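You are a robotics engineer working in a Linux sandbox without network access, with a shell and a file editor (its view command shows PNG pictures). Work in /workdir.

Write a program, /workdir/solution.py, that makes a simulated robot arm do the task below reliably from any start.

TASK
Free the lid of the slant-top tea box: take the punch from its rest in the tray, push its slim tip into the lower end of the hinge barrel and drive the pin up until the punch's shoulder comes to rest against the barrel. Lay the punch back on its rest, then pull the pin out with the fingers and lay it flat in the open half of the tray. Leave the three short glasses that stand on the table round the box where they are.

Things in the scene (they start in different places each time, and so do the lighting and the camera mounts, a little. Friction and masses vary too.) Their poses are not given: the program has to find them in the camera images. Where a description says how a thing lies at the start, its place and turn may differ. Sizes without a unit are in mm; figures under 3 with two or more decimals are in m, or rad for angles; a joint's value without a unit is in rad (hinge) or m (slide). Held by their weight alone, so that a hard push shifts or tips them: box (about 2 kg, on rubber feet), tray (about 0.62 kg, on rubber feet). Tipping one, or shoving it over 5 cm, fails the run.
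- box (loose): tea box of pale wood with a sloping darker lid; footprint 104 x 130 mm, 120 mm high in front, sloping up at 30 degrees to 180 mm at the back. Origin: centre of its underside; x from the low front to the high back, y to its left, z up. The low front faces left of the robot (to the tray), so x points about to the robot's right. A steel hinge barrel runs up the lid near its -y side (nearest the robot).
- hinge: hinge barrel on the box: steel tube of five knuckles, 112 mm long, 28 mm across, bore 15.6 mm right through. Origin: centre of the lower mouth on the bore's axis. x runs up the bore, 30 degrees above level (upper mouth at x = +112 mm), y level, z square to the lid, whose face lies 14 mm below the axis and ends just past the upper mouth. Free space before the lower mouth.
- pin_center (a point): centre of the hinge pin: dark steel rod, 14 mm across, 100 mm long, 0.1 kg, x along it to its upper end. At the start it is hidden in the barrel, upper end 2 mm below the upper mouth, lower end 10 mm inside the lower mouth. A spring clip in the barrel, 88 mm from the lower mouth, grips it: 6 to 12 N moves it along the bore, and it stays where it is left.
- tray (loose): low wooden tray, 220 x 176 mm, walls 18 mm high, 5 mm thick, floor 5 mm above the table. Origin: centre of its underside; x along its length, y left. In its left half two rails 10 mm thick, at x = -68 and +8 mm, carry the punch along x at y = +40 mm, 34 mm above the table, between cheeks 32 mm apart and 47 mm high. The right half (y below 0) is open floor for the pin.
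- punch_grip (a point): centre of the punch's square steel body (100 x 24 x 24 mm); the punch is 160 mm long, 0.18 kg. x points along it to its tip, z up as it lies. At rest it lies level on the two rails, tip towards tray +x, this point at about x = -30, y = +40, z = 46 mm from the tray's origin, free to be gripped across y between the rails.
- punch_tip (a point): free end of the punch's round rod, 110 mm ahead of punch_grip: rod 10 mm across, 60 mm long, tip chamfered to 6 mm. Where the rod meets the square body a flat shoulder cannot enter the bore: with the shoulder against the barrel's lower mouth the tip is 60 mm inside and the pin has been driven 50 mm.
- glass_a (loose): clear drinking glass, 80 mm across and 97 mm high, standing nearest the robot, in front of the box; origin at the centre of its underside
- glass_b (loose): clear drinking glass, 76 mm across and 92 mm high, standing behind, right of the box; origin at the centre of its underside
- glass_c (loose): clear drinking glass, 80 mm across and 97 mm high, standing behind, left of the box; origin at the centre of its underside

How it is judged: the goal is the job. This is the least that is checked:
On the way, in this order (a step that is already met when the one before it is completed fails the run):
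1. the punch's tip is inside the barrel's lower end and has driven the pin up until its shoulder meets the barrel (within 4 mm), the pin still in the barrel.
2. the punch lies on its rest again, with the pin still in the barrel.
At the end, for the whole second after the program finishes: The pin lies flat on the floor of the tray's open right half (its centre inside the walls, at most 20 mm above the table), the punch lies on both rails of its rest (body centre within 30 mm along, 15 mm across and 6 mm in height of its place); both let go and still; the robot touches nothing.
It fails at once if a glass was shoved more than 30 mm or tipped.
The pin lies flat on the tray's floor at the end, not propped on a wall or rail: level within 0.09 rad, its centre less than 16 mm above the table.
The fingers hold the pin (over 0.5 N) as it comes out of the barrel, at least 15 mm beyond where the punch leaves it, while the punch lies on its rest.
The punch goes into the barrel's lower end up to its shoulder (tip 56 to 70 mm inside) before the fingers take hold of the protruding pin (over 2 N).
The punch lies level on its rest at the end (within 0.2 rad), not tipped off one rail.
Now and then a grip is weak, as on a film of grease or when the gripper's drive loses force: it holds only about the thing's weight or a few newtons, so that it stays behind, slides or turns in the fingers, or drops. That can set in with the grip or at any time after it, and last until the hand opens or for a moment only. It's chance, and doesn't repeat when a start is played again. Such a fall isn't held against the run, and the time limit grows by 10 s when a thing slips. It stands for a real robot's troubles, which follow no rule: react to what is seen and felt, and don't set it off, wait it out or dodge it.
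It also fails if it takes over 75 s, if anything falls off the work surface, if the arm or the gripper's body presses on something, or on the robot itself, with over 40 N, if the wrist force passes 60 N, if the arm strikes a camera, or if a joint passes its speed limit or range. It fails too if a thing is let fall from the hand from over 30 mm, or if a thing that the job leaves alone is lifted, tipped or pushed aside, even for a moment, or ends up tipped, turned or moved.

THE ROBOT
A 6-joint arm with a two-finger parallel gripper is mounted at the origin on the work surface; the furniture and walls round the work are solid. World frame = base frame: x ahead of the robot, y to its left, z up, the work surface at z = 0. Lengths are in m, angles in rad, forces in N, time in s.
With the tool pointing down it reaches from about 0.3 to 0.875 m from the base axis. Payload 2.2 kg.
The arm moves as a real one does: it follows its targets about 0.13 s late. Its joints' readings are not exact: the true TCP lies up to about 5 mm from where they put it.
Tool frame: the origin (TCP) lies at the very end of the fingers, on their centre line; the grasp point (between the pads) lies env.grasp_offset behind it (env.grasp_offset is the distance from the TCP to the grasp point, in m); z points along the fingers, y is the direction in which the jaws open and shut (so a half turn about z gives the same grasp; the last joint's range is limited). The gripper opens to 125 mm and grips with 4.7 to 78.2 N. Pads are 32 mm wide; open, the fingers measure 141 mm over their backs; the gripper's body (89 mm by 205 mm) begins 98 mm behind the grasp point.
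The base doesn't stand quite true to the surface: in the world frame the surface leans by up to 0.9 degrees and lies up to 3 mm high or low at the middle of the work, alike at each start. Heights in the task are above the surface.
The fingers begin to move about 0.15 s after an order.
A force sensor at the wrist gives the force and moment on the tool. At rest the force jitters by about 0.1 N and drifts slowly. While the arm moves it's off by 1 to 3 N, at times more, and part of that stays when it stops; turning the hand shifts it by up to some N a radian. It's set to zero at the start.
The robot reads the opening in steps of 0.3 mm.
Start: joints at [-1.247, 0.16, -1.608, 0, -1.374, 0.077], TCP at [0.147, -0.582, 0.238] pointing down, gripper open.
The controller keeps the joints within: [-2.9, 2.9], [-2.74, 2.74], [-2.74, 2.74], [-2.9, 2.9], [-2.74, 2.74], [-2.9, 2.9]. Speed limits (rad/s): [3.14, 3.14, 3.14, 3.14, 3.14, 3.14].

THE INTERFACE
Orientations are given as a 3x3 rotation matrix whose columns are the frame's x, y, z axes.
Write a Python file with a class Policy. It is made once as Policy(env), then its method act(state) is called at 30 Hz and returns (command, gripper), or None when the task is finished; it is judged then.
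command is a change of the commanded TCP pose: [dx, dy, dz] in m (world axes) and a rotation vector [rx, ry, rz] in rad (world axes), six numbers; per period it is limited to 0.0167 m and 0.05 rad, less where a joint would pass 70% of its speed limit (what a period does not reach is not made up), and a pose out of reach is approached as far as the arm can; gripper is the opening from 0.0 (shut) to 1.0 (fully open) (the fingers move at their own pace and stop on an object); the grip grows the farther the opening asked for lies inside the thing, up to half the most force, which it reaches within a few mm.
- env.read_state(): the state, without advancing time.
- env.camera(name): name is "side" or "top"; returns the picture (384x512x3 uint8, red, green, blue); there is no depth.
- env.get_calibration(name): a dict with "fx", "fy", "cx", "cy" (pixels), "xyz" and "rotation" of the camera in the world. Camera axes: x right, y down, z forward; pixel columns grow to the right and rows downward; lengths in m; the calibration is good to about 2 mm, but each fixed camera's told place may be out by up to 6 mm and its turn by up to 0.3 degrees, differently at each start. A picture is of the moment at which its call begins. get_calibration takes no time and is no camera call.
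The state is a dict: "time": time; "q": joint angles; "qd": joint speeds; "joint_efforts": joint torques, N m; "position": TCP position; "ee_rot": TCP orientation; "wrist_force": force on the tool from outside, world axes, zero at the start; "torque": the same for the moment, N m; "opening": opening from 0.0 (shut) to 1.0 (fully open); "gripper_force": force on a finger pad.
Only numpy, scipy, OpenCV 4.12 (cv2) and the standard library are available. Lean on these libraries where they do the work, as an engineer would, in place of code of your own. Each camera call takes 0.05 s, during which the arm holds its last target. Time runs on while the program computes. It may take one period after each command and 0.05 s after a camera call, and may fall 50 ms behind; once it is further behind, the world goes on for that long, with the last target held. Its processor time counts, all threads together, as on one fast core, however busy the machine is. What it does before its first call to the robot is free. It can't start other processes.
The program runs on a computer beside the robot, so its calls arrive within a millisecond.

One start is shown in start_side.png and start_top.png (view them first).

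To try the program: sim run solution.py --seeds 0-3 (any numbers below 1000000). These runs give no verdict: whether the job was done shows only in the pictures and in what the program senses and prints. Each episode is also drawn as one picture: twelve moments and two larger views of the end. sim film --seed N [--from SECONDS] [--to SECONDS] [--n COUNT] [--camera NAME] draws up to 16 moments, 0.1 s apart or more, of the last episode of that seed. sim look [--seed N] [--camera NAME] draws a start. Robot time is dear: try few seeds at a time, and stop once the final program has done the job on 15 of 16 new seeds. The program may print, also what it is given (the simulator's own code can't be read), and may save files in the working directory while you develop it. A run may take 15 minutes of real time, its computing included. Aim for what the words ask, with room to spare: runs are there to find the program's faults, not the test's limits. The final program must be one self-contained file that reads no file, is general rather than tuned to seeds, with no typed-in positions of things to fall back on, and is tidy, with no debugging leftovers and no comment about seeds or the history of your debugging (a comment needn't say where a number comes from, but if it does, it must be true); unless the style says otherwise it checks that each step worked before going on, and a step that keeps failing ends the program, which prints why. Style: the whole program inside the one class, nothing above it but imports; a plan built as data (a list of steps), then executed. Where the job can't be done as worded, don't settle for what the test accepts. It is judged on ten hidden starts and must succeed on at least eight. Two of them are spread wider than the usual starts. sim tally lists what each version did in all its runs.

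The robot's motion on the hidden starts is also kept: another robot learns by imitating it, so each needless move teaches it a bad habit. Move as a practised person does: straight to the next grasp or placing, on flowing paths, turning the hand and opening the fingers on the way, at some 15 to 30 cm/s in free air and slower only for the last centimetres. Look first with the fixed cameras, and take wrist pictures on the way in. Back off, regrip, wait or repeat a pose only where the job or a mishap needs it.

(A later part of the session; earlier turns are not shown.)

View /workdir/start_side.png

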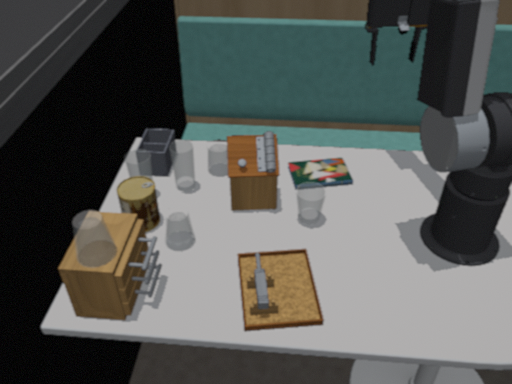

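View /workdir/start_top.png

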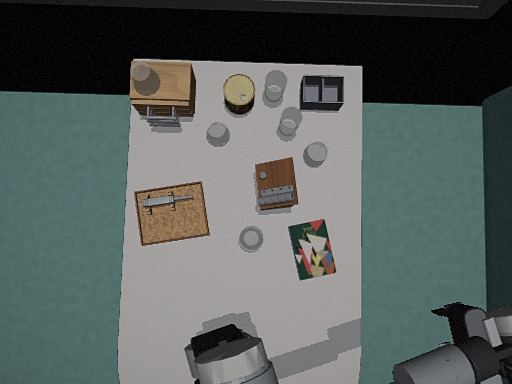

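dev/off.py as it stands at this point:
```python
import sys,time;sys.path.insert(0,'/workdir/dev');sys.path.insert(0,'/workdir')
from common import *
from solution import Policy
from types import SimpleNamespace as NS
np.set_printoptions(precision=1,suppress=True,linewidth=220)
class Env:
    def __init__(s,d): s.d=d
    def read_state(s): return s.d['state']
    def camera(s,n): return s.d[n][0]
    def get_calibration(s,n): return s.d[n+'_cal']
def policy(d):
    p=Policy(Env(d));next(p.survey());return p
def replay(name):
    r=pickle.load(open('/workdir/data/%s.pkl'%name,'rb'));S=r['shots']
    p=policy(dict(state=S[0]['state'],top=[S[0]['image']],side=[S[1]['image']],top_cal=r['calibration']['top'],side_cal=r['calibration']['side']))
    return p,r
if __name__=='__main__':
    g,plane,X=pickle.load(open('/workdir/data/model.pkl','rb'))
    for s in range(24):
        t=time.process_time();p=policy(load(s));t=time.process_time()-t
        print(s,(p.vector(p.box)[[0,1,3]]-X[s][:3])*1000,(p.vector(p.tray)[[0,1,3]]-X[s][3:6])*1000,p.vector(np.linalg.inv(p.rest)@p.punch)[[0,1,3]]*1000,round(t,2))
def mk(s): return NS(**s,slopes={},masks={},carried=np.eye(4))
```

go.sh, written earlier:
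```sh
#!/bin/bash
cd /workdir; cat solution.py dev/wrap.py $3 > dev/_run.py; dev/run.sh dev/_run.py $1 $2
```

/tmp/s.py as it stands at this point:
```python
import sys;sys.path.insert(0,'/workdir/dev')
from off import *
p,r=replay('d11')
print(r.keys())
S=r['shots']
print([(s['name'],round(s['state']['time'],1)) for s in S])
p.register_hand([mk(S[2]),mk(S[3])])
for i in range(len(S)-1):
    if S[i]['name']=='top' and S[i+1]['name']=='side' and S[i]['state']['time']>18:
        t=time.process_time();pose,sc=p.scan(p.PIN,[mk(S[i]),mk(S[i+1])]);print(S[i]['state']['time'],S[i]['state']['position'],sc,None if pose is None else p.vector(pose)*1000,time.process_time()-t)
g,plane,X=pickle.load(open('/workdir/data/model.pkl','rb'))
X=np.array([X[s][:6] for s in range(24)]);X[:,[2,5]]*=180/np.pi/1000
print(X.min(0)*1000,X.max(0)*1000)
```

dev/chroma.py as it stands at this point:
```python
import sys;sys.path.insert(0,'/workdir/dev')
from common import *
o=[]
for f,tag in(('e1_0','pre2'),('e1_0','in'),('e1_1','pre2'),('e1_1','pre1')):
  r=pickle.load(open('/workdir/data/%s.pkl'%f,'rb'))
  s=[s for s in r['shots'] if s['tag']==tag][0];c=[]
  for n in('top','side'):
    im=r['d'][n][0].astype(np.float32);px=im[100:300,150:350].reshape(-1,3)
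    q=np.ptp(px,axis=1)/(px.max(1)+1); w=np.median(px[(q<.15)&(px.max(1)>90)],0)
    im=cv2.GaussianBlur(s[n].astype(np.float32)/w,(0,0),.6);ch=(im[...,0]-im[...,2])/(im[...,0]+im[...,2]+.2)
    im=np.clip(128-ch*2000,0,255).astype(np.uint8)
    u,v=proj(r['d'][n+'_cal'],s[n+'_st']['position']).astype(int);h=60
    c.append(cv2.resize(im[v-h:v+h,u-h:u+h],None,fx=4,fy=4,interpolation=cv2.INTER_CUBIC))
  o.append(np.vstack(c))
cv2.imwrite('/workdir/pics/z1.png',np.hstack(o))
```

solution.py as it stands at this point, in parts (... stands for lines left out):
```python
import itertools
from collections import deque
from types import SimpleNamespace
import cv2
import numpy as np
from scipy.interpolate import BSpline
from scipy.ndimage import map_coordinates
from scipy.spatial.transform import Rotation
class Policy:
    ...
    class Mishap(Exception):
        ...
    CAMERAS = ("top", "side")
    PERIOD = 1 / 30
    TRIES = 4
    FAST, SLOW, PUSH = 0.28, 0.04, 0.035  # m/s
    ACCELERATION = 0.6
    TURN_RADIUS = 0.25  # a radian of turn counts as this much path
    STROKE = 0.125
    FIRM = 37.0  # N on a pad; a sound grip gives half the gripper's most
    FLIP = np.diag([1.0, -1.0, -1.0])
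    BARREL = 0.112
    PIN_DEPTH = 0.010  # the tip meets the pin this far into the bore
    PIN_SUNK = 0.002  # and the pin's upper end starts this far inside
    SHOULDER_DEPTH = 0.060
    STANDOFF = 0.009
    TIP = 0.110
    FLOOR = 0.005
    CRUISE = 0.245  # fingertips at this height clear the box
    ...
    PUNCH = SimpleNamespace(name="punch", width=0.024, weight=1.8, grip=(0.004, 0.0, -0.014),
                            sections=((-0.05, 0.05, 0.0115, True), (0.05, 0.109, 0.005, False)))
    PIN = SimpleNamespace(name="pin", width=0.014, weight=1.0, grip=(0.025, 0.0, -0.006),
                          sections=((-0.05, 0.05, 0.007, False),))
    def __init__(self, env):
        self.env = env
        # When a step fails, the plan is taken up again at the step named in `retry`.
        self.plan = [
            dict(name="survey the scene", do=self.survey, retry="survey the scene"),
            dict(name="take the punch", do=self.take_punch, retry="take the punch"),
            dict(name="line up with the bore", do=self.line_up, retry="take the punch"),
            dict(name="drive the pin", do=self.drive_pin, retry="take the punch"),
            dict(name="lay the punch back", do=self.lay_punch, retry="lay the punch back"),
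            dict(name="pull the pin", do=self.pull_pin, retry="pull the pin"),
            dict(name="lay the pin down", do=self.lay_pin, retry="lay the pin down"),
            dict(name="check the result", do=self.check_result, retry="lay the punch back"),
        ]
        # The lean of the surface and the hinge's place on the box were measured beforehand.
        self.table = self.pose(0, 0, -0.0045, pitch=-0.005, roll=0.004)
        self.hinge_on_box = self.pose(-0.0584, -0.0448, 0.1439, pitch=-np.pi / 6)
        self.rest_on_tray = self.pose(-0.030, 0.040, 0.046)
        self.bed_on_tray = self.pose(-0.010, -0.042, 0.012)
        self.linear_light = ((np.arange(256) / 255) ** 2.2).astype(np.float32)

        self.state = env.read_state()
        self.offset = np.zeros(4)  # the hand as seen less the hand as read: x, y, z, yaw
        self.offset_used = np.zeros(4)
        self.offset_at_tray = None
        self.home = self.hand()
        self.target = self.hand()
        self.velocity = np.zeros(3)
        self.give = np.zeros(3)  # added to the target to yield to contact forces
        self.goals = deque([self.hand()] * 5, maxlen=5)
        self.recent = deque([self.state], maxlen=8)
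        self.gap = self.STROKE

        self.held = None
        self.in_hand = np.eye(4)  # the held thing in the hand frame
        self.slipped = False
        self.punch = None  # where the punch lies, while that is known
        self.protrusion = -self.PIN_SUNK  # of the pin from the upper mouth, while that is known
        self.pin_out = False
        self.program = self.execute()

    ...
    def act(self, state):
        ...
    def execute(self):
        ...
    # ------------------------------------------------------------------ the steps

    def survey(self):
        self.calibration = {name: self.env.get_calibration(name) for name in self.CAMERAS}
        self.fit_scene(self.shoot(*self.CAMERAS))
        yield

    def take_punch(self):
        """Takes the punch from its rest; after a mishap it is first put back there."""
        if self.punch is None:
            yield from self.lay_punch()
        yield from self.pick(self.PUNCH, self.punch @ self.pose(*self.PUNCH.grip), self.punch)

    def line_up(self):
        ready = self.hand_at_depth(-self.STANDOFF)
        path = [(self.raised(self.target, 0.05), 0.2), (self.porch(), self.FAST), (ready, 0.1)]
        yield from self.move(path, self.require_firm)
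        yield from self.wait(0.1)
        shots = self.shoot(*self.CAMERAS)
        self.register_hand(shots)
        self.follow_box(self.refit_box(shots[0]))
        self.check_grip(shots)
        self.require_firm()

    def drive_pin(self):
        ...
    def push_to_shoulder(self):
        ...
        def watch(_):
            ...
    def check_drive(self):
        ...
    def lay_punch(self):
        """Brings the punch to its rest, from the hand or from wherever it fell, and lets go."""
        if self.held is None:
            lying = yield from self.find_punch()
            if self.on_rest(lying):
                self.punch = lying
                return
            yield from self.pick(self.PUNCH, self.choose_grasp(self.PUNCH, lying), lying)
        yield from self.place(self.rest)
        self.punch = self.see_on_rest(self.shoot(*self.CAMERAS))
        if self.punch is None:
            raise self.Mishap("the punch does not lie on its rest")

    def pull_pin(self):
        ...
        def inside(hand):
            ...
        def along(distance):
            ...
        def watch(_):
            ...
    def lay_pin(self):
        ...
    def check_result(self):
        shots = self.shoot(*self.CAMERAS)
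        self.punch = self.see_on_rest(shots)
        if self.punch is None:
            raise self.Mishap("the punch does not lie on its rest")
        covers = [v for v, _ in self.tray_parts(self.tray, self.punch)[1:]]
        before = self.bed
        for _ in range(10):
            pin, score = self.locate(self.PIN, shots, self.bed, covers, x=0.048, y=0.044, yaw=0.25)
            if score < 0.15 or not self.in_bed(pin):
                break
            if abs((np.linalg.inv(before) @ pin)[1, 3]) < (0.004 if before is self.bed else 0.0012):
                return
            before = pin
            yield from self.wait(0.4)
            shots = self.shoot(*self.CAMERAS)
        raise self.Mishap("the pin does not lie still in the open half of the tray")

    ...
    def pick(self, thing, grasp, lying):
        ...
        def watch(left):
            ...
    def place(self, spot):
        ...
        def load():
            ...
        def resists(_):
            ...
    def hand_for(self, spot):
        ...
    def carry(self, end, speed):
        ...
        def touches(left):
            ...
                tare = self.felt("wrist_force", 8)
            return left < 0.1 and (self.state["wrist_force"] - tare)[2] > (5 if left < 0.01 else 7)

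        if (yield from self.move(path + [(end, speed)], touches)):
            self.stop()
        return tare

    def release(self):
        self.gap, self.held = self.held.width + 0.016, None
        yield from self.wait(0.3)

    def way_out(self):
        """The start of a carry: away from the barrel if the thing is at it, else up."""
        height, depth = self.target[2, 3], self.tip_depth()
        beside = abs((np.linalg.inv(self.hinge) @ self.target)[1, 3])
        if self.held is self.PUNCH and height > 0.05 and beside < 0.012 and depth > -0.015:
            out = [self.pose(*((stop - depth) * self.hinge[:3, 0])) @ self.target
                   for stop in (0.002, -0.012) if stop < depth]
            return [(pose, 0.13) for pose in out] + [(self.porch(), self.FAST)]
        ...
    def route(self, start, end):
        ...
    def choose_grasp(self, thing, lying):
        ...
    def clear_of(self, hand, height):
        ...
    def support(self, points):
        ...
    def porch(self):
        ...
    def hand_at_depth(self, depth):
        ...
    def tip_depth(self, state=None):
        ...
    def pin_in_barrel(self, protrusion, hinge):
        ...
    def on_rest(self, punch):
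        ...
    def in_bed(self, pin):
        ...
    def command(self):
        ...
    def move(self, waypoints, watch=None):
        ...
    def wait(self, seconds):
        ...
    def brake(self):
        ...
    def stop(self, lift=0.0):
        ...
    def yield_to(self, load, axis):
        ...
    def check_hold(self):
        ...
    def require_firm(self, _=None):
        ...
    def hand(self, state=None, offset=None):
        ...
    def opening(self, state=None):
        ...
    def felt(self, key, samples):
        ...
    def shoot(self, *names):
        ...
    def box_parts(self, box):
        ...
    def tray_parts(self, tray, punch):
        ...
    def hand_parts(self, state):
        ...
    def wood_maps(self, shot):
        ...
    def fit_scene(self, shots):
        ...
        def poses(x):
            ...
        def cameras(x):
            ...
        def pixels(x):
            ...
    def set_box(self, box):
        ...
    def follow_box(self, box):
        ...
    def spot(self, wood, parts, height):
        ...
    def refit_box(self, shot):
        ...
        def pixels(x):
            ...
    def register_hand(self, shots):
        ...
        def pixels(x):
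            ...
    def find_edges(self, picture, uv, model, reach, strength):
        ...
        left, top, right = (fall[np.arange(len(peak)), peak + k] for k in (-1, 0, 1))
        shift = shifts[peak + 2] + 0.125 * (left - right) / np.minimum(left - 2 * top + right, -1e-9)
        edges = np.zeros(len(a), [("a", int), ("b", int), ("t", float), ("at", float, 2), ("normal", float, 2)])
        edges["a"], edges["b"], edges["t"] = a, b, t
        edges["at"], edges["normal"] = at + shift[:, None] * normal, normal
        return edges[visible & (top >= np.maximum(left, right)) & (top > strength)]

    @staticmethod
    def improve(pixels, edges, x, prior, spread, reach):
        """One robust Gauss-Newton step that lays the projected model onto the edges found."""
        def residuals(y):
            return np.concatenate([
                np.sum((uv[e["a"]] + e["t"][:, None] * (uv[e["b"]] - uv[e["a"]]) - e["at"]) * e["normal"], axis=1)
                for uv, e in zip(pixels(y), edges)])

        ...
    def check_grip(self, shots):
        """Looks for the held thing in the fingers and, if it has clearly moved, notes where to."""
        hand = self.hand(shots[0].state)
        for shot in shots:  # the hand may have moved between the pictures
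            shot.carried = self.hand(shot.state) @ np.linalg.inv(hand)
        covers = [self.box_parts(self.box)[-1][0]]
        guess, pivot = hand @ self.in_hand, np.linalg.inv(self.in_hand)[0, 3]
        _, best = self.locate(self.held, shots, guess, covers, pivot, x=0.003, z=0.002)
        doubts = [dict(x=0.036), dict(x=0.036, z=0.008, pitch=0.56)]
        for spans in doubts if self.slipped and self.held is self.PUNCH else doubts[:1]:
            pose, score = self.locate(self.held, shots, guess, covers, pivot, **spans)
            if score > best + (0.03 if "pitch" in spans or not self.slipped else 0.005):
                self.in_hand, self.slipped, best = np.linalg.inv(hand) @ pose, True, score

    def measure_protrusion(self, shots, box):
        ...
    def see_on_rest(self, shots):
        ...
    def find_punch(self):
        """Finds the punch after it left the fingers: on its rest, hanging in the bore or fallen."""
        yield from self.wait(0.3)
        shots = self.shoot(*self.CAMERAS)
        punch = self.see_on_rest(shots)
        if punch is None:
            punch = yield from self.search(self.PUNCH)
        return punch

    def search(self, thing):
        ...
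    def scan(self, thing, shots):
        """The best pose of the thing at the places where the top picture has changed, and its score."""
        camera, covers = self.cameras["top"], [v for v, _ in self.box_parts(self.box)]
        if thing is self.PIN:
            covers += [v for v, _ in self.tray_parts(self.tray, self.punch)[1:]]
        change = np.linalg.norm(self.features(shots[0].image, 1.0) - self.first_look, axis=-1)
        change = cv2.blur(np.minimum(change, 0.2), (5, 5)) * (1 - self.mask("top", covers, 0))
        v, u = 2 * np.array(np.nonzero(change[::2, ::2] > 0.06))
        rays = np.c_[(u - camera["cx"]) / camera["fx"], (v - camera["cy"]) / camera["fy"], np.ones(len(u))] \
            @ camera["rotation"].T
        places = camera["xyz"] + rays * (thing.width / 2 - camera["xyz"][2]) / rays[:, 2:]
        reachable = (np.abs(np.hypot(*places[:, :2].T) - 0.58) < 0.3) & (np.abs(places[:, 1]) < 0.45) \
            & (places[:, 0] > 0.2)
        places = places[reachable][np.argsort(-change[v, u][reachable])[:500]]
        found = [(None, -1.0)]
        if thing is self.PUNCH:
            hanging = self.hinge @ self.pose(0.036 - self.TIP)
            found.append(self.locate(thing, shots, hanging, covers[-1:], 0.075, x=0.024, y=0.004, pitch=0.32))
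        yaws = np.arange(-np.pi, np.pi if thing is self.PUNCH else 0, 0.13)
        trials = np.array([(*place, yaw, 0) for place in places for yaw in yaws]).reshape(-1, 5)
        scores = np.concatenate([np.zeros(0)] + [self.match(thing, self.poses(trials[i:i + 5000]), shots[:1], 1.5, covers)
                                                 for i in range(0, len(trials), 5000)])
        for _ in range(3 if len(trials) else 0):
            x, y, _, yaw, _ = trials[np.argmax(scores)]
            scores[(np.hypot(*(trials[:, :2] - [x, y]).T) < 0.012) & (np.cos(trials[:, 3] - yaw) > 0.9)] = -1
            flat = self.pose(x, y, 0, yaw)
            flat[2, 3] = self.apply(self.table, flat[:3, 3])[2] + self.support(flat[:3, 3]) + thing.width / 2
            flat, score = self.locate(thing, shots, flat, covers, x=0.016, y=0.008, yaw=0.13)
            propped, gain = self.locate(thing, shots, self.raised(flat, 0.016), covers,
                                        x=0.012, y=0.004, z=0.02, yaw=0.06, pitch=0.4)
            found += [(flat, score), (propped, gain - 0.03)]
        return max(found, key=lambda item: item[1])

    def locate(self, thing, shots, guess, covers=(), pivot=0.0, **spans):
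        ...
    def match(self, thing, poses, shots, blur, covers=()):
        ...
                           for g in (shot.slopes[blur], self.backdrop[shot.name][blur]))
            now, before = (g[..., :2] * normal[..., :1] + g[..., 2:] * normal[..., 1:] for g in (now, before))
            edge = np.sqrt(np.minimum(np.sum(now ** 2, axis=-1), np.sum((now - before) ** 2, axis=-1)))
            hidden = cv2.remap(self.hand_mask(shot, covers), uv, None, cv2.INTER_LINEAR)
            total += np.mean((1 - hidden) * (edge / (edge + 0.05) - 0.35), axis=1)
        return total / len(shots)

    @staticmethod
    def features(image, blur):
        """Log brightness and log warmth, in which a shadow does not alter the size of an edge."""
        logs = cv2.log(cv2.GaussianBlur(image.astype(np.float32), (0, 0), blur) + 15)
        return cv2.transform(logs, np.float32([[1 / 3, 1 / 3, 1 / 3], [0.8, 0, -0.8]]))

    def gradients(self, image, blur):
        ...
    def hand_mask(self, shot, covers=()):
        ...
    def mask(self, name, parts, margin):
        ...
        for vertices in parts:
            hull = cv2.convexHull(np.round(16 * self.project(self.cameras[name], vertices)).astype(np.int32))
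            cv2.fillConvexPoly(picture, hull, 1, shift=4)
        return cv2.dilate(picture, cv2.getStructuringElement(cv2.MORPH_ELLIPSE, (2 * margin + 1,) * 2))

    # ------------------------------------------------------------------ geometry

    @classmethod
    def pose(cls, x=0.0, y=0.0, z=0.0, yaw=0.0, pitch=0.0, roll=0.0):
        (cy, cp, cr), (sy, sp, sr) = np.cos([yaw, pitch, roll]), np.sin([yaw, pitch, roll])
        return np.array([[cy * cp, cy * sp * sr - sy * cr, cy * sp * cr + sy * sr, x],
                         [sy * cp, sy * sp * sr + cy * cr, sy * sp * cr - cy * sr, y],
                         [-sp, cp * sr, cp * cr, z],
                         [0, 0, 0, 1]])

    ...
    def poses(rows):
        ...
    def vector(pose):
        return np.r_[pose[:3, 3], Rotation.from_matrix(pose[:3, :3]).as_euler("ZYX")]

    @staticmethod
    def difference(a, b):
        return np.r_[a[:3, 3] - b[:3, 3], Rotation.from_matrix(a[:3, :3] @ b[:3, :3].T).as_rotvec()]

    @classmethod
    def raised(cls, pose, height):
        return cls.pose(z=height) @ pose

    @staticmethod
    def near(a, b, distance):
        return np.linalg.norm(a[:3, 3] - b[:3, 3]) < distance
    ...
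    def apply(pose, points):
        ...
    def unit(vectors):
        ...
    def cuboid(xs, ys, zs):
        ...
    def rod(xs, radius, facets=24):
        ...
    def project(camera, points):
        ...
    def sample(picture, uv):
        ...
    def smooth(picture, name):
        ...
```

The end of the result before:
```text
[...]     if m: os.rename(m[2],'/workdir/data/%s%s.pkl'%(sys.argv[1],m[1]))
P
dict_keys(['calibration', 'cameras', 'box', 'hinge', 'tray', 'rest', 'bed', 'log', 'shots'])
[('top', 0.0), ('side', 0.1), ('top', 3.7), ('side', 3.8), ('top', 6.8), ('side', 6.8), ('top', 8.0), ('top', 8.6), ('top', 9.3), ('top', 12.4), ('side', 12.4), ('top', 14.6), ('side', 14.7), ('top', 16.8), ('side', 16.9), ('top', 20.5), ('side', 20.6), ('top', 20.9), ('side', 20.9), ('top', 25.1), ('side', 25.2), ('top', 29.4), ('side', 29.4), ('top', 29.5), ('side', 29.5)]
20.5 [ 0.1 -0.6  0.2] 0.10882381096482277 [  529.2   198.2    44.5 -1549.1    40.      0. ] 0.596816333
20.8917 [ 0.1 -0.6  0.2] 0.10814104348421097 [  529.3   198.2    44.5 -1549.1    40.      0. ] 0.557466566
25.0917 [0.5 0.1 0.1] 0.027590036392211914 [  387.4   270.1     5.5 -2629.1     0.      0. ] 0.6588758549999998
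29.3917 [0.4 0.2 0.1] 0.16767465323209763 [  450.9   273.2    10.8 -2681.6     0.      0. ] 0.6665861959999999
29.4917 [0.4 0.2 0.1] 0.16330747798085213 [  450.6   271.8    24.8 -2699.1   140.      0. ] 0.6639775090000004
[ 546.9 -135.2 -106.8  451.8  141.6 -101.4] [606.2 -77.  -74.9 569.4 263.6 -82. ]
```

```bash
cd /workdir && cat > /tmp/s.py <<'E'
import sys;sys.path.insert(0,'/workdir/dev')
from off import *
p,r=replay('d11')
S=r['shots']
p.register_hand([mk(S[2]),mk(S[3])])
old=p.punch
p.punch=p.see_on_rest([mk(S[9]),mk(S[10])]);print(p.vector(old)*1000,p.vector(p.punch)*1000)
for i in (15,17):
    pose,sc=p.scan(p.PIN,[mk(S[i]),mk(S[i+1])]);print(S[i]['state']['time'],sc,None if pose is None else p.vector(pose)*1000)
E
python3 /tmp/s.py
```

```text
[  517.7   189.3    44.8 -1551.9     3.9     5.1] [  519.8   190.1    44.9 -1570.5     4.      5. ]
20.5 0.05188075013458729 [  509.4   199.3    46.3 -1559.1   -30.     -0. ]
20.8917 0.0530843523144722 [  509.4   200.8    43.3 -1544.1    70.      0. ]
```

```bash
cd /workdir && python3 - <<'E'
s=open('solution.py').read()
def rep(a,b):
    global s
    assert s.count(a)==1,a
    s=s.replace(a,b)
rep('''        scores = np.concatenate([np.zeros(0)] + [self.match(thing, self.poses(trials[i:i + 5000]), shots[:1], 1.5, covers)
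                                                 for i in range(0, len(trials), 5000)])
''','''        scores = np.zeros(len(trials))
        for i in range(0, len(trials), 5000):
            scores[i:i + 5000] = self.match(thing, self.poses(trials[i:i + 5000]), shots[:1], 1.5, covers)
''')
rep('''            if score > best + (0.03 if "pitch" in spans or not self.slipped else 0.005):
''','''            margin = 0.04 if "pitch" in spans else 0.005 if self.slipped else 0.03
            if score > best + margin:
''')
rep('''    @classmethod
    def pose(cls, x=''','''    @staticmethod
    def pose(x=''')
rep('''        punch = self.see_on_rest(shots)
        if punch is None:
            punch = yield from self.search''','''        punch = self.see_on_rest(shots)
        if punch is None:
            punch = yield from self.search''')
rep('''        shots = self.shoot(*self.CAMERAS)
        punch = self.see_on_rest(shots)
        if punch is None:
            punch = yield''','''        punch = self.see_on_rest(self.shoot(*self.CAMERAS))
        if punch is None:
            punch = yield''')
open('solution.py','w').write(s)
E
python3 /tmp/s.py; sim run solution.py --seeds 200-203
```

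```text
[  517.7   189.3    44.8 -1551.9     3.9     5.1] [  519.8   190.1    44.9 -1570.5     4.      5. ]
20.5 0.05188075013458729 [  509.4   199.3    46.3 -1559.1   -30.     -0. ]
20.8917 0.0530843523144722 [  509.4   200.8    43.3 -1544.1    70.      0. ]
seed 200: ran (23.67 s, 0.12 s of it while the program computed)
  peaks (forces smoothed over 0.04 s; joint_speed as a share of its limit): {'wrist_N': 6.0, 'joint_speed': 0.26}
  printed:
    22.3 s: the punch is on its rest and the pin lies in the tray.
seed 201: ran (23.44 s, 0.16 s of it while the program computed)
  peaks (forces smoothed over 0.04 s; joint_speed as a share of its limit): {'wrist_N': 6.67, 'joint_speed': 0.25}
  printed:
    22.0 s: the punch is on its rest and the pin lies in the tray.
seed 202: ran (23.19 s, 0.07 s of it while the program computed)
  peaks (forces smoothed over 0.04 s; joint_speed as a share of its limit): {'wrist_N': 21.65, 'joint_speed': 0.27}
  printed:
    21.8 s: the punch is on its rest and the pin lies in the tray.
seed 203: ran (23.42 s, 0.17 s of it while the program computed)
  peaks (forces smoothed over 0.04 s; joint_speed as a share of its limit): {'wrist_N': 6.53, 'joint_speed': 0.26}
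  printed:
    22.0 s: the punch is on its rest and the pin lies in the tray.
seed 200 drawn, picture: /workdir/pics/film_60_200.png
seed 201 drawn, picture: /workdir/pics/film_60_201.png
seed 202 drawn, picture: /workdir/pics/film_60_202.png
seed 203 drawn, picture: /workdir/pics/film_60_203.png
4 run
```

View /workdir/pics/film_60_202.png

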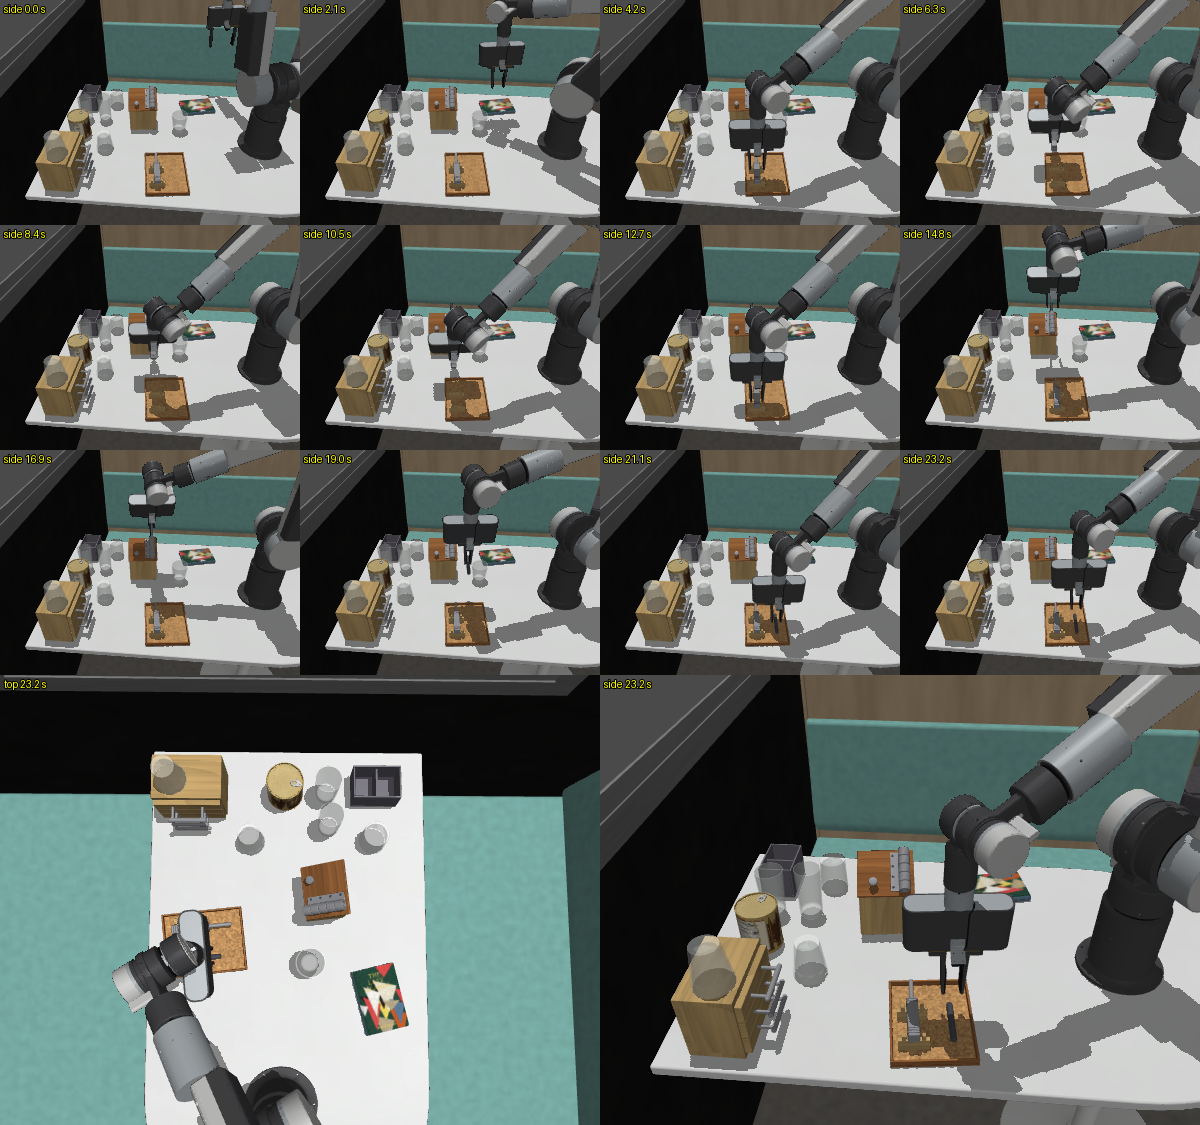

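```bash
cd /workdir && dev/go.sh 202 f; cat dev/lg.py; python3 - <<'E'
import pickle,numpy as np
r=pickle.load(open('/workdir/data/f202.pkl','rb'))
L=r['log'];f=np.array([np.linalg.norm(l['wrist_force']) for l in L]);i=f.argmax()
for l in L[i-10:i+14]: print(round(l['time'],2),l['tag'],l['wrist_force'].round(1),(l['position']*1000).round(1),(l['cp']*1000).round(1),round(l['opening']*125,1),round(l['gripper_force'],1))
E
```

```text
seed 202: ran (23.28 s, 0.07 s of it while the program computed)
  peaks (forces smoothed over 0.04 s; joint_speed as a share of its limit): {'wrist_N': 21.61, 'joint_speed': 0.27}
  printed:
    0.00 survey the scene
    0.20 take the punch
       offset [  0.   -2.5  -4.  -13.4]
    4.93 line up with the bore
       offset [ -0.3  -3.7  -3.5 -12.5]
       box [0.1 0.1 3.3]   locate punch xz [-2.  0.  2. -0.  0.] 0.081
       locate punch x [-3.  0.  0. -0.  0.] 0.08
    6.93 drive the pin
       box [0.3 0.1 6.2]   protr 8.5 expect 10.0
       box [0.3 0.1 3.9]   protr 28.0 expect 28.9
       box [0.9 0.1 2.3]   protr 47.5 expect 48.9
    9.43 lay the punch back
       locate punch xyyaw [4.  0.5 0.  7.5 0. ] 0.218
       locate punch xzpitch [ -0.5  -0.  -11.    0.  260. ] 0.233
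    12.62 pull the pin
       offset [ -0.3  -2.8  -4.1 -12.4]
       locate pin xz [-2.  -0.   1.5 -0.   0. ] 0.091
       locate pin x [ 2. -0. -0. -0.  0.] 0.087
    17.18 lay the pin down
    21.78 check the result
       locate punch xyyaw [ 3.   1.5  0.  -0.   0. ] 0.306
       locate punch xzpitch [ 0.5  0.  -0.5  0.  30. ] 0.31
       locate pin xyyaw [ 2.   0.5 -0.  -7.5  0. ] 0.273
    21.8 s: the punch is on its rest and the pin lies in the tray.
    /workdir/data/r_1799228619212904104.pkl
seed 202 drawn, picture: /workdir/pics/film_61_202.png
1 run
import sys;sys.path.insert(0,'/workdir/dev')
from common import *
np.set_printoptions(precision=1,suppress=True,linewidth=220,floatmode='fixed',sign=' ')
r=pickle.load(open('/workdir/data/%s.pkl'%sys.argv[1],'rb'));t0,t1,k=map(float,sys.argv[2:5])
for l in [l for l in r['log'] if t0<=l['time']<=t1][::int(k)]:
    R=l['ee_rot']@np.diag([1,-1,-1])
    print('%5.2f %-8s'%(l['time'],l['tag'][:8]),((l['position']+l['offset'][:3])*1000),'e',((l['cp']-l['position'])@R*1000),'F',l['wrist_force']@R,'T',l['torque']@R*10,'gv',l['give']@R*1000,'d %.1f o %.1f gf %.0f'%(l['depth']*1000,l['opening']*125,l['gripper_force']))
20.62 lay_pin_down [-0.7  0.7  2.4] [396.8 194.8   8.2] [396.6 194.9   8.5] 13.4 41.7
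20.65 lay_pin_down [-1.1  0.3  0.5] [396.8 194.8   8.3] [396.6 194.9   8.5] 13.4 39.7
20.68 lay_pin_down [-1.2  0.3  2. ] [396.9 194.8   8.3] [396.6 194.9   8.5] 13.4 41.1
20.72 lay_pin_down [-1.2  0.2  1.2] [396.9 194.8   8.3] [396.6 194.9   8.5] 13.4 40.7
20.75 lay_pin_down [-1.2  0.2  1.9] [396.9 194.8   8.3] [396.6 194.9   8.5] 13.4 41.1
20.78 lay_pin_down [-1.6  0.3  1.5] [396.9 194.9   8.3] [396.6 194.9   8.5] 13.4 41.0
20.82 lay_pin_down [-2.   0.6  3.2] [396.7 194.8   8.3] [396.6 194.9   8.5] 14.3 1.6
20.85 lay_pin_down [-3.9  0.4  6.2] [396.2 194.6   8.2] [396.6 194.9   8.5] 19.3 3.3
20.88 lay_pin_down [-9.1  0.4 13. ] [394.9 194.4   8.2] [396.6 194.9   8.5] 24.6 6.6
20.92 lay_pin_down [-12.5   0.6  16.7] [393.6 194.2   8.2] [396.6 194.9   8.5] 27.1 8.3
20.95 lay_pin_down [-13.2   1.2  18.5] [393.  194.1   8.2] [396.6 194.9   8.6] 28.7 9.3
20.98 lay_pin_down [-12.8   0.4  18.2] [392.9 194.1   8.2] [396.6 194.9   8.9] 29.3 9.3
21.02 lay_pin_down [-10.4   0.   15.9] [393.4 194.1   8.3] [396.6 194.9   9.7] 29.6 8.1
21.05 lay_pin_down [-9.1 -0.3 15.1] [393.7 194.1   8.2] [396.6 194.9  11. ] 29.6 7.6
21.08 lay_pin_down [-9.  -0.5 14.9] [393.6 194.1   8.2] [396.6 194.9  13. ] 29.9 7.5
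21.12 lay_pin_down [-8.8 -0.1 12.2] [393.6 194.1   8.3] [396.6 194.9  15.7] 29.9 6.1
21.15 lay_pin_down [-4.1 -0.4  2.7] [394.5 194.2   8.4] [396.6 194.9  19. ] 29.9 1.7
21.18 lay_pin_down [ 1.8  1.  -2.3] [396.2 194.4   8.9] [396.6 194.9  23. ] 29.9 0.0
21.22 lay_pin_down [ 0.2 -0.6 -0.7] [396.9 194.5  10.5] [396.6 194.9  27.7] 29.9 0.0
21.25 lay_pin_down [ 0.2  0.5 -1.2] [397.1 194.7  12.7] [396.6 194.9  33. ] 29.9 0.0
21.28 lay_pin_down [ 0.4  0.6 -1.8] [396.5 194.3  15.4] [396.6 194.9  39. ] 29.9 0.0
21.32 lay_pin_down [-0.1 -0.6 -1.6] [396.1 193.8  19. ] [396.6 194.9  45.5] 29.9 0.0
21.35 lay_pin_down [-0.7  0.3 -1.8] [396.  193.7  23.4] [396.6 194.9  52.1] 29.9 0.0
21.38 lay_pin_down [-0.   0.3 -1.4] [396.3 194.   28.8] [396.6 194.9  58.6] 29.9 0.0
```

```bash
cd /workdir && cat > /tmp/s2.py <<'E'
import sys;sys.path.insert(0,'/workdir/dev')
from off import *
for n in 'c4 c5 c6 c7 c8 c9 d10 d11 d12 d13 d14 d15 e100 e101 e102 e103 e104 e105 e106 e107 f202'.split():
    p,r=replay(n);S=r['shots']
    for i in range(len(S)-1):
        s=S[i]
        if s['name']=='top' and S[i+1]['name']=='side' and s['held'] is None and s['state']['position'][2]<0.05 and s['state']['opening']*125>35 and s['tag'] in('lay_punch_back','take_punch'):
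            p.offset=s['offset'];sh=[mk(S[i]),mk(S[i+1])]
            punch, score = p.locate(p.PUNCH, sh, p.rest, x=0.032, y=0.005, yaw=0.06)
            a, askew = p.locate(p.PUNCH, sh, punch, x=0.008, z=0.012, pitch=0.32)
            print(n,round(s['state']['time'],1),round(score,3),round(askew-score,3),p.vector(np.linalg.inv(p.rest)@punch)[:4]*1000,p.vector(np.linalg.inv(punch)@a)[[0,2,4]]*1000)
E
python3 /tmp/s2.py
```

```text
c4 18.4 0.198 0.007 [2.5 0.5 0.  0. ] [ -0.5  -3.  130. ]
c5 21.6 0.212 0.016 [ 3.5  2.   0.  22.5] [ -0.5  -4.5 160. ]
c5 38.8 0.205 0.01 [-1.5  0.5  0.  22.5] [ -2.  -5. 190.]
c6 20.6 0.213 0.003 [2.5 0.  0.  0. ] [-1. -2. 70.]
c7 20.5 0.19 0.003 [ 3.5 -1.5  0.  15. ] [ 0.5 -1.5 40. ]
c8 18.1 0.19 0.003 [-0.  -0.5  0.  22.5] [ 0.5 -1.  40. ]
c9 18.9 0.17 0.003 [ 4.  -1.  -0.  22.5] [-1.  -0.5 90. ]
d10 19.0 0.179 0.003 [ 0.5 -0.5  0.   7.5] [ 0.   0.5 60. ]
d10 30.7 0.182 0.0 [ 3.  -1.   0.   7.5] [  0.    0.5 -10. ]
d10 39.4 0.17 0.008 [ 0.  -0.5  0.   7.5] [  0.  -6. 200.]
d11 12.4 0.211 0.004 [ 1.5  0.5  0.  -7.5] [ -1.5  -4.  150. ]
d12 19.8 0.218 0.003 [ 1.5 -2.  -0.  -0. ] [-1.5 -1.5 60. ]
d12 28.7 0.218 0.008 [ 3. -1.  0. 15.] [ -3.  -5. 210.]
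d13 12.9 0.213 0.004 [ 2.5  0.  -0.  -0. ] [  0.  -6. 140.]
d14 13.1 0.204 0.001 [ 2.5  1.  -0.   0. ] [  0.5   1.  -70. ]
d15 24.3 0.234 0.003 [-1.5  0.5  0.  -0. ] [-0.5 -1.  70. ]
e100 12.5 0.176 0.003 [-4. -1.  0. 15.] [ 1.5 -1.5 10. ]
e101 12.3 0.232 0.01 [2.  0.5 0.  7.5] [ 1.  -1.5 70. ]
e102 12.6 0.175 0.002 [ 1. -1.  0. 15.] [ 0.5 -1.5 50. ]
e103 12.3 0.216 0.009 [ 0.5 -0.   0.   0. ] [  1.   -5.5 140. ]
e104 12.5 0.206 0.011 [  1.5   0.5   0.  -15. ] [ -1.  -10.5 270. ]
e105 12.8 0.224 0.003 [ 1.5  0.5 -0.   0. ] [ 0.5 -1.5 50. ]
e106 8.1 0.212 0.0 [ 1.5 -2.   0.   7.5] [ 0.  -0.5 10. ]
e106 10.8 0.187 0.001 [ 0.5 -2.5  0.  15. ] [ 0.  -0.5 10. ]
e106 19.4 0.196 0.002 [ 0.  -1.5 -0.  22.5] [ 1.5 -1.  40. ]
e107 12.7 0.213 0.005 [ 1.5 -0.5  0.   7.5] [ 0.5 -1.  30. ]
f202 12.6 0.218 0.015 [4.  0.5 0.  7.5] [ -0.5 -11.  260. ]
```

```bash
cd /workdir && python3 - <<'E'
s=open('solution.py').read()
a='''    def release(self):
        self.gap, self.held = self.held.width + 0.016, None
        yield from self.wait(0.3)
'''
b='''    def release(self):
        """Opens the fingers, easing them up so that their tips do not drag."""
        self.gap, self.held = self.held.width + 0.016, None
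        for _ in range(9):
            yield
            self.target = self.raised(self.target, 0.0004)
'''
assert a in s
open('solution.py','w').write(s.replace(a,b))
E
sim run solution.py --seeds 300-303
```

```text
seed 300: ran (23.47 s, 0.09 s of it while the program computed)
  peaks (forces smoothed over 0.04 s; joint_speed as a share of its limit): {'wrist_N': 6.23, 'joint_speed': 0.27}
  printed:
    22.1 s: the punch is on its rest and the pin lies in the tray.
seed 301: ran (23.18 s, 0.17 s of it while the program computed)
  peaks (forces smoothed over 0.04 s; joint_speed as a share of its limit): {'wrist_N': 6.54, 'joint_speed': 0.24}
  printed:
    21.7 s: the punch is on its rest and the pin lies in the tray.
seed 302: ran (25.83 s, 0.15 s of it while the program computed)
  peaks (forces smoothed over 0.04 s; joint_speed as a share of its limit): {'wrist_N': 6.28, 'joint_speed': 0.23}
  printed:
    5.4 s: could not line up with the bore: the punch slips in the fingers
    24.4 s: the punch is on its rest and the pin lies in the tray.
seed 303: ran (23.09 s, 0.17 s of it while the program computed)
  peaks (forces smoothed over 0.04 s; joint_speed as a share of its limit): {'wrist_N': 6.13, 'joint_speed': 0.25}
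  printed:
    21.6 s: the punch is on its rest and the pin lies in the tray.
seed 300 drawn, picture: /workdir/pics/film_65_300.png
seed 301 drawn, picture: /workdir/pics/film_65_301.png
seed 302 drawn, picture: /workdir/pics/film_65_302.png
seed 303 drawn, picture: /workdir/pics/film_65_303.png
4 run
```

```bash
cd /workdir && sim run solution.py --seeds 304-309
```

```text
seed 304: ran (22.4 s, 0.08 s of it while the program computed)
  peaks (forces smoothed over 0.04 s; joint_speed as a share of its limit): {'wrist_N': 6.41, 'joint_speed': 0.29}
  printed:
    21.0 s: the punch is on its rest and the pin lies in the tray.
seed 305: ran (22.12 s, 0.17 s of it while the program computed)
  peaks (forces smoothed over 0.04 s; joint_speed as a share of its limit): {'wrist_N': 6.42, 'joint_speed': 0.26}
  printed:
    20.7 s: the punch is on its rest and the pin lies in the tray.
seed 306: ran (23.32 s, 0.1 s of it while the program computed)
  peaks (forces smoothed over 0.04 s; joint_speed as a share of its limit): {'wrist_N': 6.51, 'joint_speed': 0.24}
  printed:
    21.9 s: the punch is on its rest and the pin lies in the tray.
seed 307: ran (23.65 s, 0.17 s of it while the program computed)
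  peaks (forces smoothed over 0.04 s; joint_speed as a share of its limit): {'wrist_N': 6.09, 'joint_speed': 0.23}
  printed:
    22.2 s: the punch is on its rest and the pin lies in the tray.
seed 308: ran (23.48 s, 0.13 s of it while the program computed)
  peaks (forces smoothed over 0.04 s; joint_speed as a share of its limit): {'wrist_N': 6.57, 'joint_speed': 0.27}
  printed:
    22.0 s: the punch is on its rest and the pin lies in the tray.
seed 309: ran (24.21 s, 0.19 s of it while the program computed)
  peaks (forces smoothed over 0.04 s; joint_speed as a share of its limit): {'wrist_N': 6.83, 'joint_speed': 0.24}
  printed:
    22.7 s: the punch is on its rest and the pin lies in the tray.
seed 304 drawn, picture: /workdir/pics/film_71_304.png
seed 305 drawn, picture: /workdir/pics/film_71_305.png
seed 306 drawn, picture: /workdir/pics/film_71_306.png
seed 307 drawn, picture: /workdir/pics/film_71_307.png
seed 308 drawn, picture: /workdir/pics/film_71_308.png
seed 309 drawn, picture: /workdir/pics/film_71_309.png
6 run
```

```bash
cd /workdir && sim run solution.py --seeds 310-315; python3 - <<'E'
import cv2,glob,numpy as np
t=[]
for s in range(300,316):
    im=cv2.imread(glob.glob('/workdir/pics/film_*_%d.png'%s)[-1])
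    c=im[830:1110,730:1080].copy();cv2.putText(c,str(s),(5,20),0,0.7,(0,0,255),2);t.append(c)
cv2.imwrite('/workdir/pics/z1.png',np.vstack([np.hstack(t[i:i+4]) for i in range(0,16,4)]))
E
```

```text
seed 310: ran (23.5 s, 0.18 s of it while the program computed)
  peaks (forces smoothed over 0.04 s; joint_speed as a share of its limit): {'wrist_N': 6.0, 'joint_speed': 0.26}
  printed:
    22.1 s: the punch is on its rest and the pin lies in the tray.
seed 311: ran (23.47 s, 0.16 s of it while the program computed)
  peaks (forces smoothed over 0.04 s; joint_speed as a share of its limit): {'wrist_N': 6.39, 'joint_speed': 0.24}
  printed:
    22.1 s: the punch is on its rest and the pin lies in the tray.
seed 312: ran (23.13 s, 0.18 s of it while the program computed)
  peaks (forces smoothed over 0.04 s; joint_speed as a share of its limit): {'wrist_N': 6.51, 'joint_speed': 0.24}
  printed:
    21.7 s: the punch is on its rest and the pin lies in the tray.
seed 313: ran (24.89 s, 0.07 s of it while the program computed)
  peaks (forces smoothed over 0.04 s; joint_speed as a share of its limit): {'wrist_N': 6.66, 'joint_speed': 0.26}
  printed:
    15.6 s: could not pull the pin: the pin does not follow the fingers
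    23.5 s: the punch is on its rest and the pin lies in the tray.
seed 314: ran (23.45 s, 0.17 s of it while the program computed)
  peaks (forces smoothed over 0.04 s; joint_speed as a share of its limit): {'wrist_N': 6.49, 'joint_speed': 0.23}
  printed:
    22.0 s: the punch is on its rest and the pin lies in the tray.
seed 315: ran (27.62 s, 0.11 s of it while the program computed)
  peaks (forces smoothed over 0.04 s; joint_speed as a share of its limit): {'wrist_N': 6.41, 'joint_speed': 0.26}
  printed:
    15.5 s: could not pull the pin: the pin does not follow the fingers
    18.2 s: could not pull the pin: the pin does not follow the fingers
    26.2 s: the punch is on its rest and the pin lies in the tray.
seed 310 drawn, picture: /workdir/pics/film_77_310.png
seed 311 drawn, picture: /workdir/pics/film_77_311.png
seed 312 drawn, picture: /workdir/pics/film_77_312.png
seed 313 drawn, picture: /workdir/pics/film_77_313.png
seed 314 drawn, picture: /workdir/pics/film_77_314.png
seed 315 drawn, picture: /workdir/pics/film_77_315.png
6 run
```

View /workdir/pics/z1.png

```bash
cd /workdir && sim tally; sim film --seed 315 --from 14.5 --to 22 --n 16 --camera top; sim film --seed 310 --from 6.5 --to 10.5 --n 12 --camera top
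```

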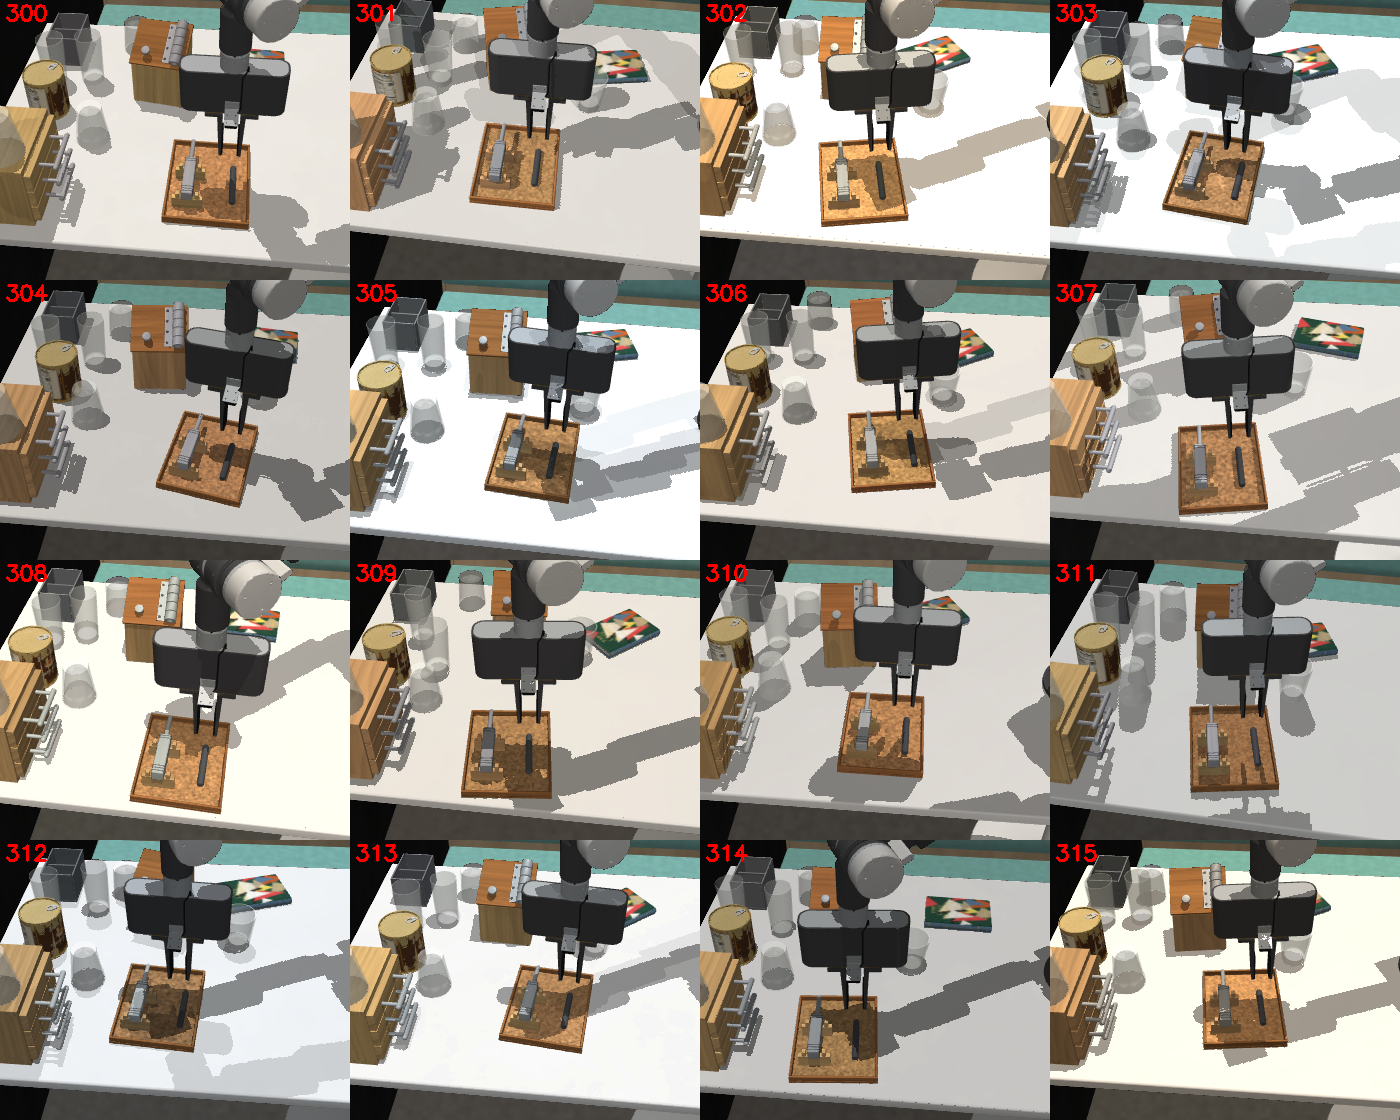

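```text
version 1, dev/grab.py: 2 runs, on seeds 0-1; peak wrist force 0 N, highest fall 0 mm, largest shift of a thing to be left alone 0 mm
version 2, dev/grab.py: 24 runs, on seeds 0-23; peak wrist force 0 N, highest fall 0 mm, largest shift of a thing to be left alone 0 mm
version 3, dev/_run.py: 2 runs, on seeds 0-1; peak wrist force 6 N, highest fall 0 mm, largest shift of a thing to be left alone 0 mm
version 4, dev/_run.py: 4 runs, on seeds 0-3; peak wrist force 46 N, highest fall 2 mm, largest shift of a thing to be left alone 0 mm
version 5, dev/_run.py: 4 runs, on seeds 4-7; peak wrist force 31 N, highest fall 2 mm, largest shift of a thing to be left alone 0 mm
version 6, dev/_run.py: 6 runs, on seeds 4-9; peak wrist force 29 N, highest fall 12 mm, largest shift of a thing to be left alone 0 mm
version 7, dev/_run.py: 6 runs, on seeds 10-15; peak wrist force 41 N, highest fall 339 mm, largest shift of a thing to be left alone 0 mm
version 8, dev/_run.py: 8 runs, on seeds 100-107; peak wrist force 8 N, highest fall 1 mm, largest shift of a thing to be left alone 0 mm
version 9, solution.py: 4 runs, on seeds 200-203; peak wrist force 22 N, highest fall 1 mm, largest shift of a thing to be left alone 0 mm
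version 10, dev/_run.py: 1 runs, on seeds 202; peak wrist force 22 N, highest fall 0 mm, largest shift of a thing to be left alone 0 mm
version 11, solution.py as it stands: 16 runs, on seeds 300-315; peak wrist force 7 N, highest fall 1 mm, largest shift of a thing to be left alone 0 mm
picture: /workdir/pics/part_1_315.png
picture: /workdir/pics/part_2_310.png
```

View /workdir/pics/part_1_315.png

View /workdir/pics/part_2_310.png

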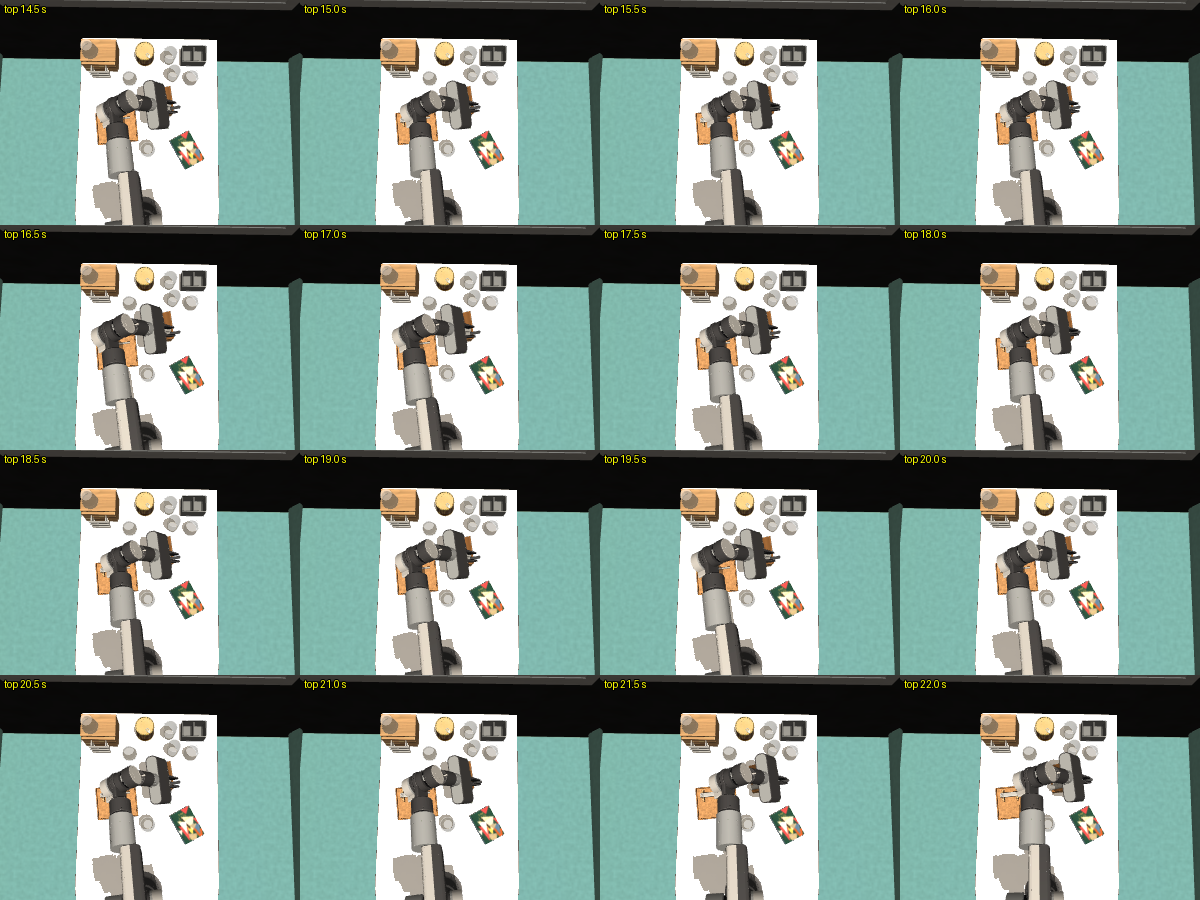

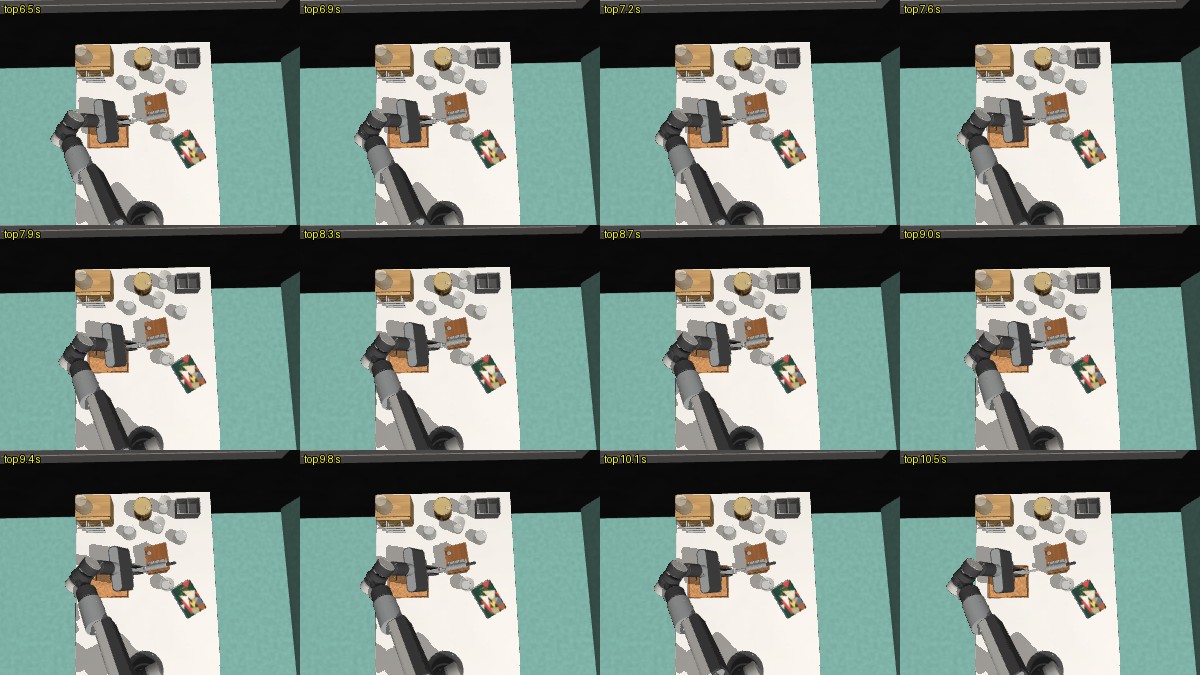

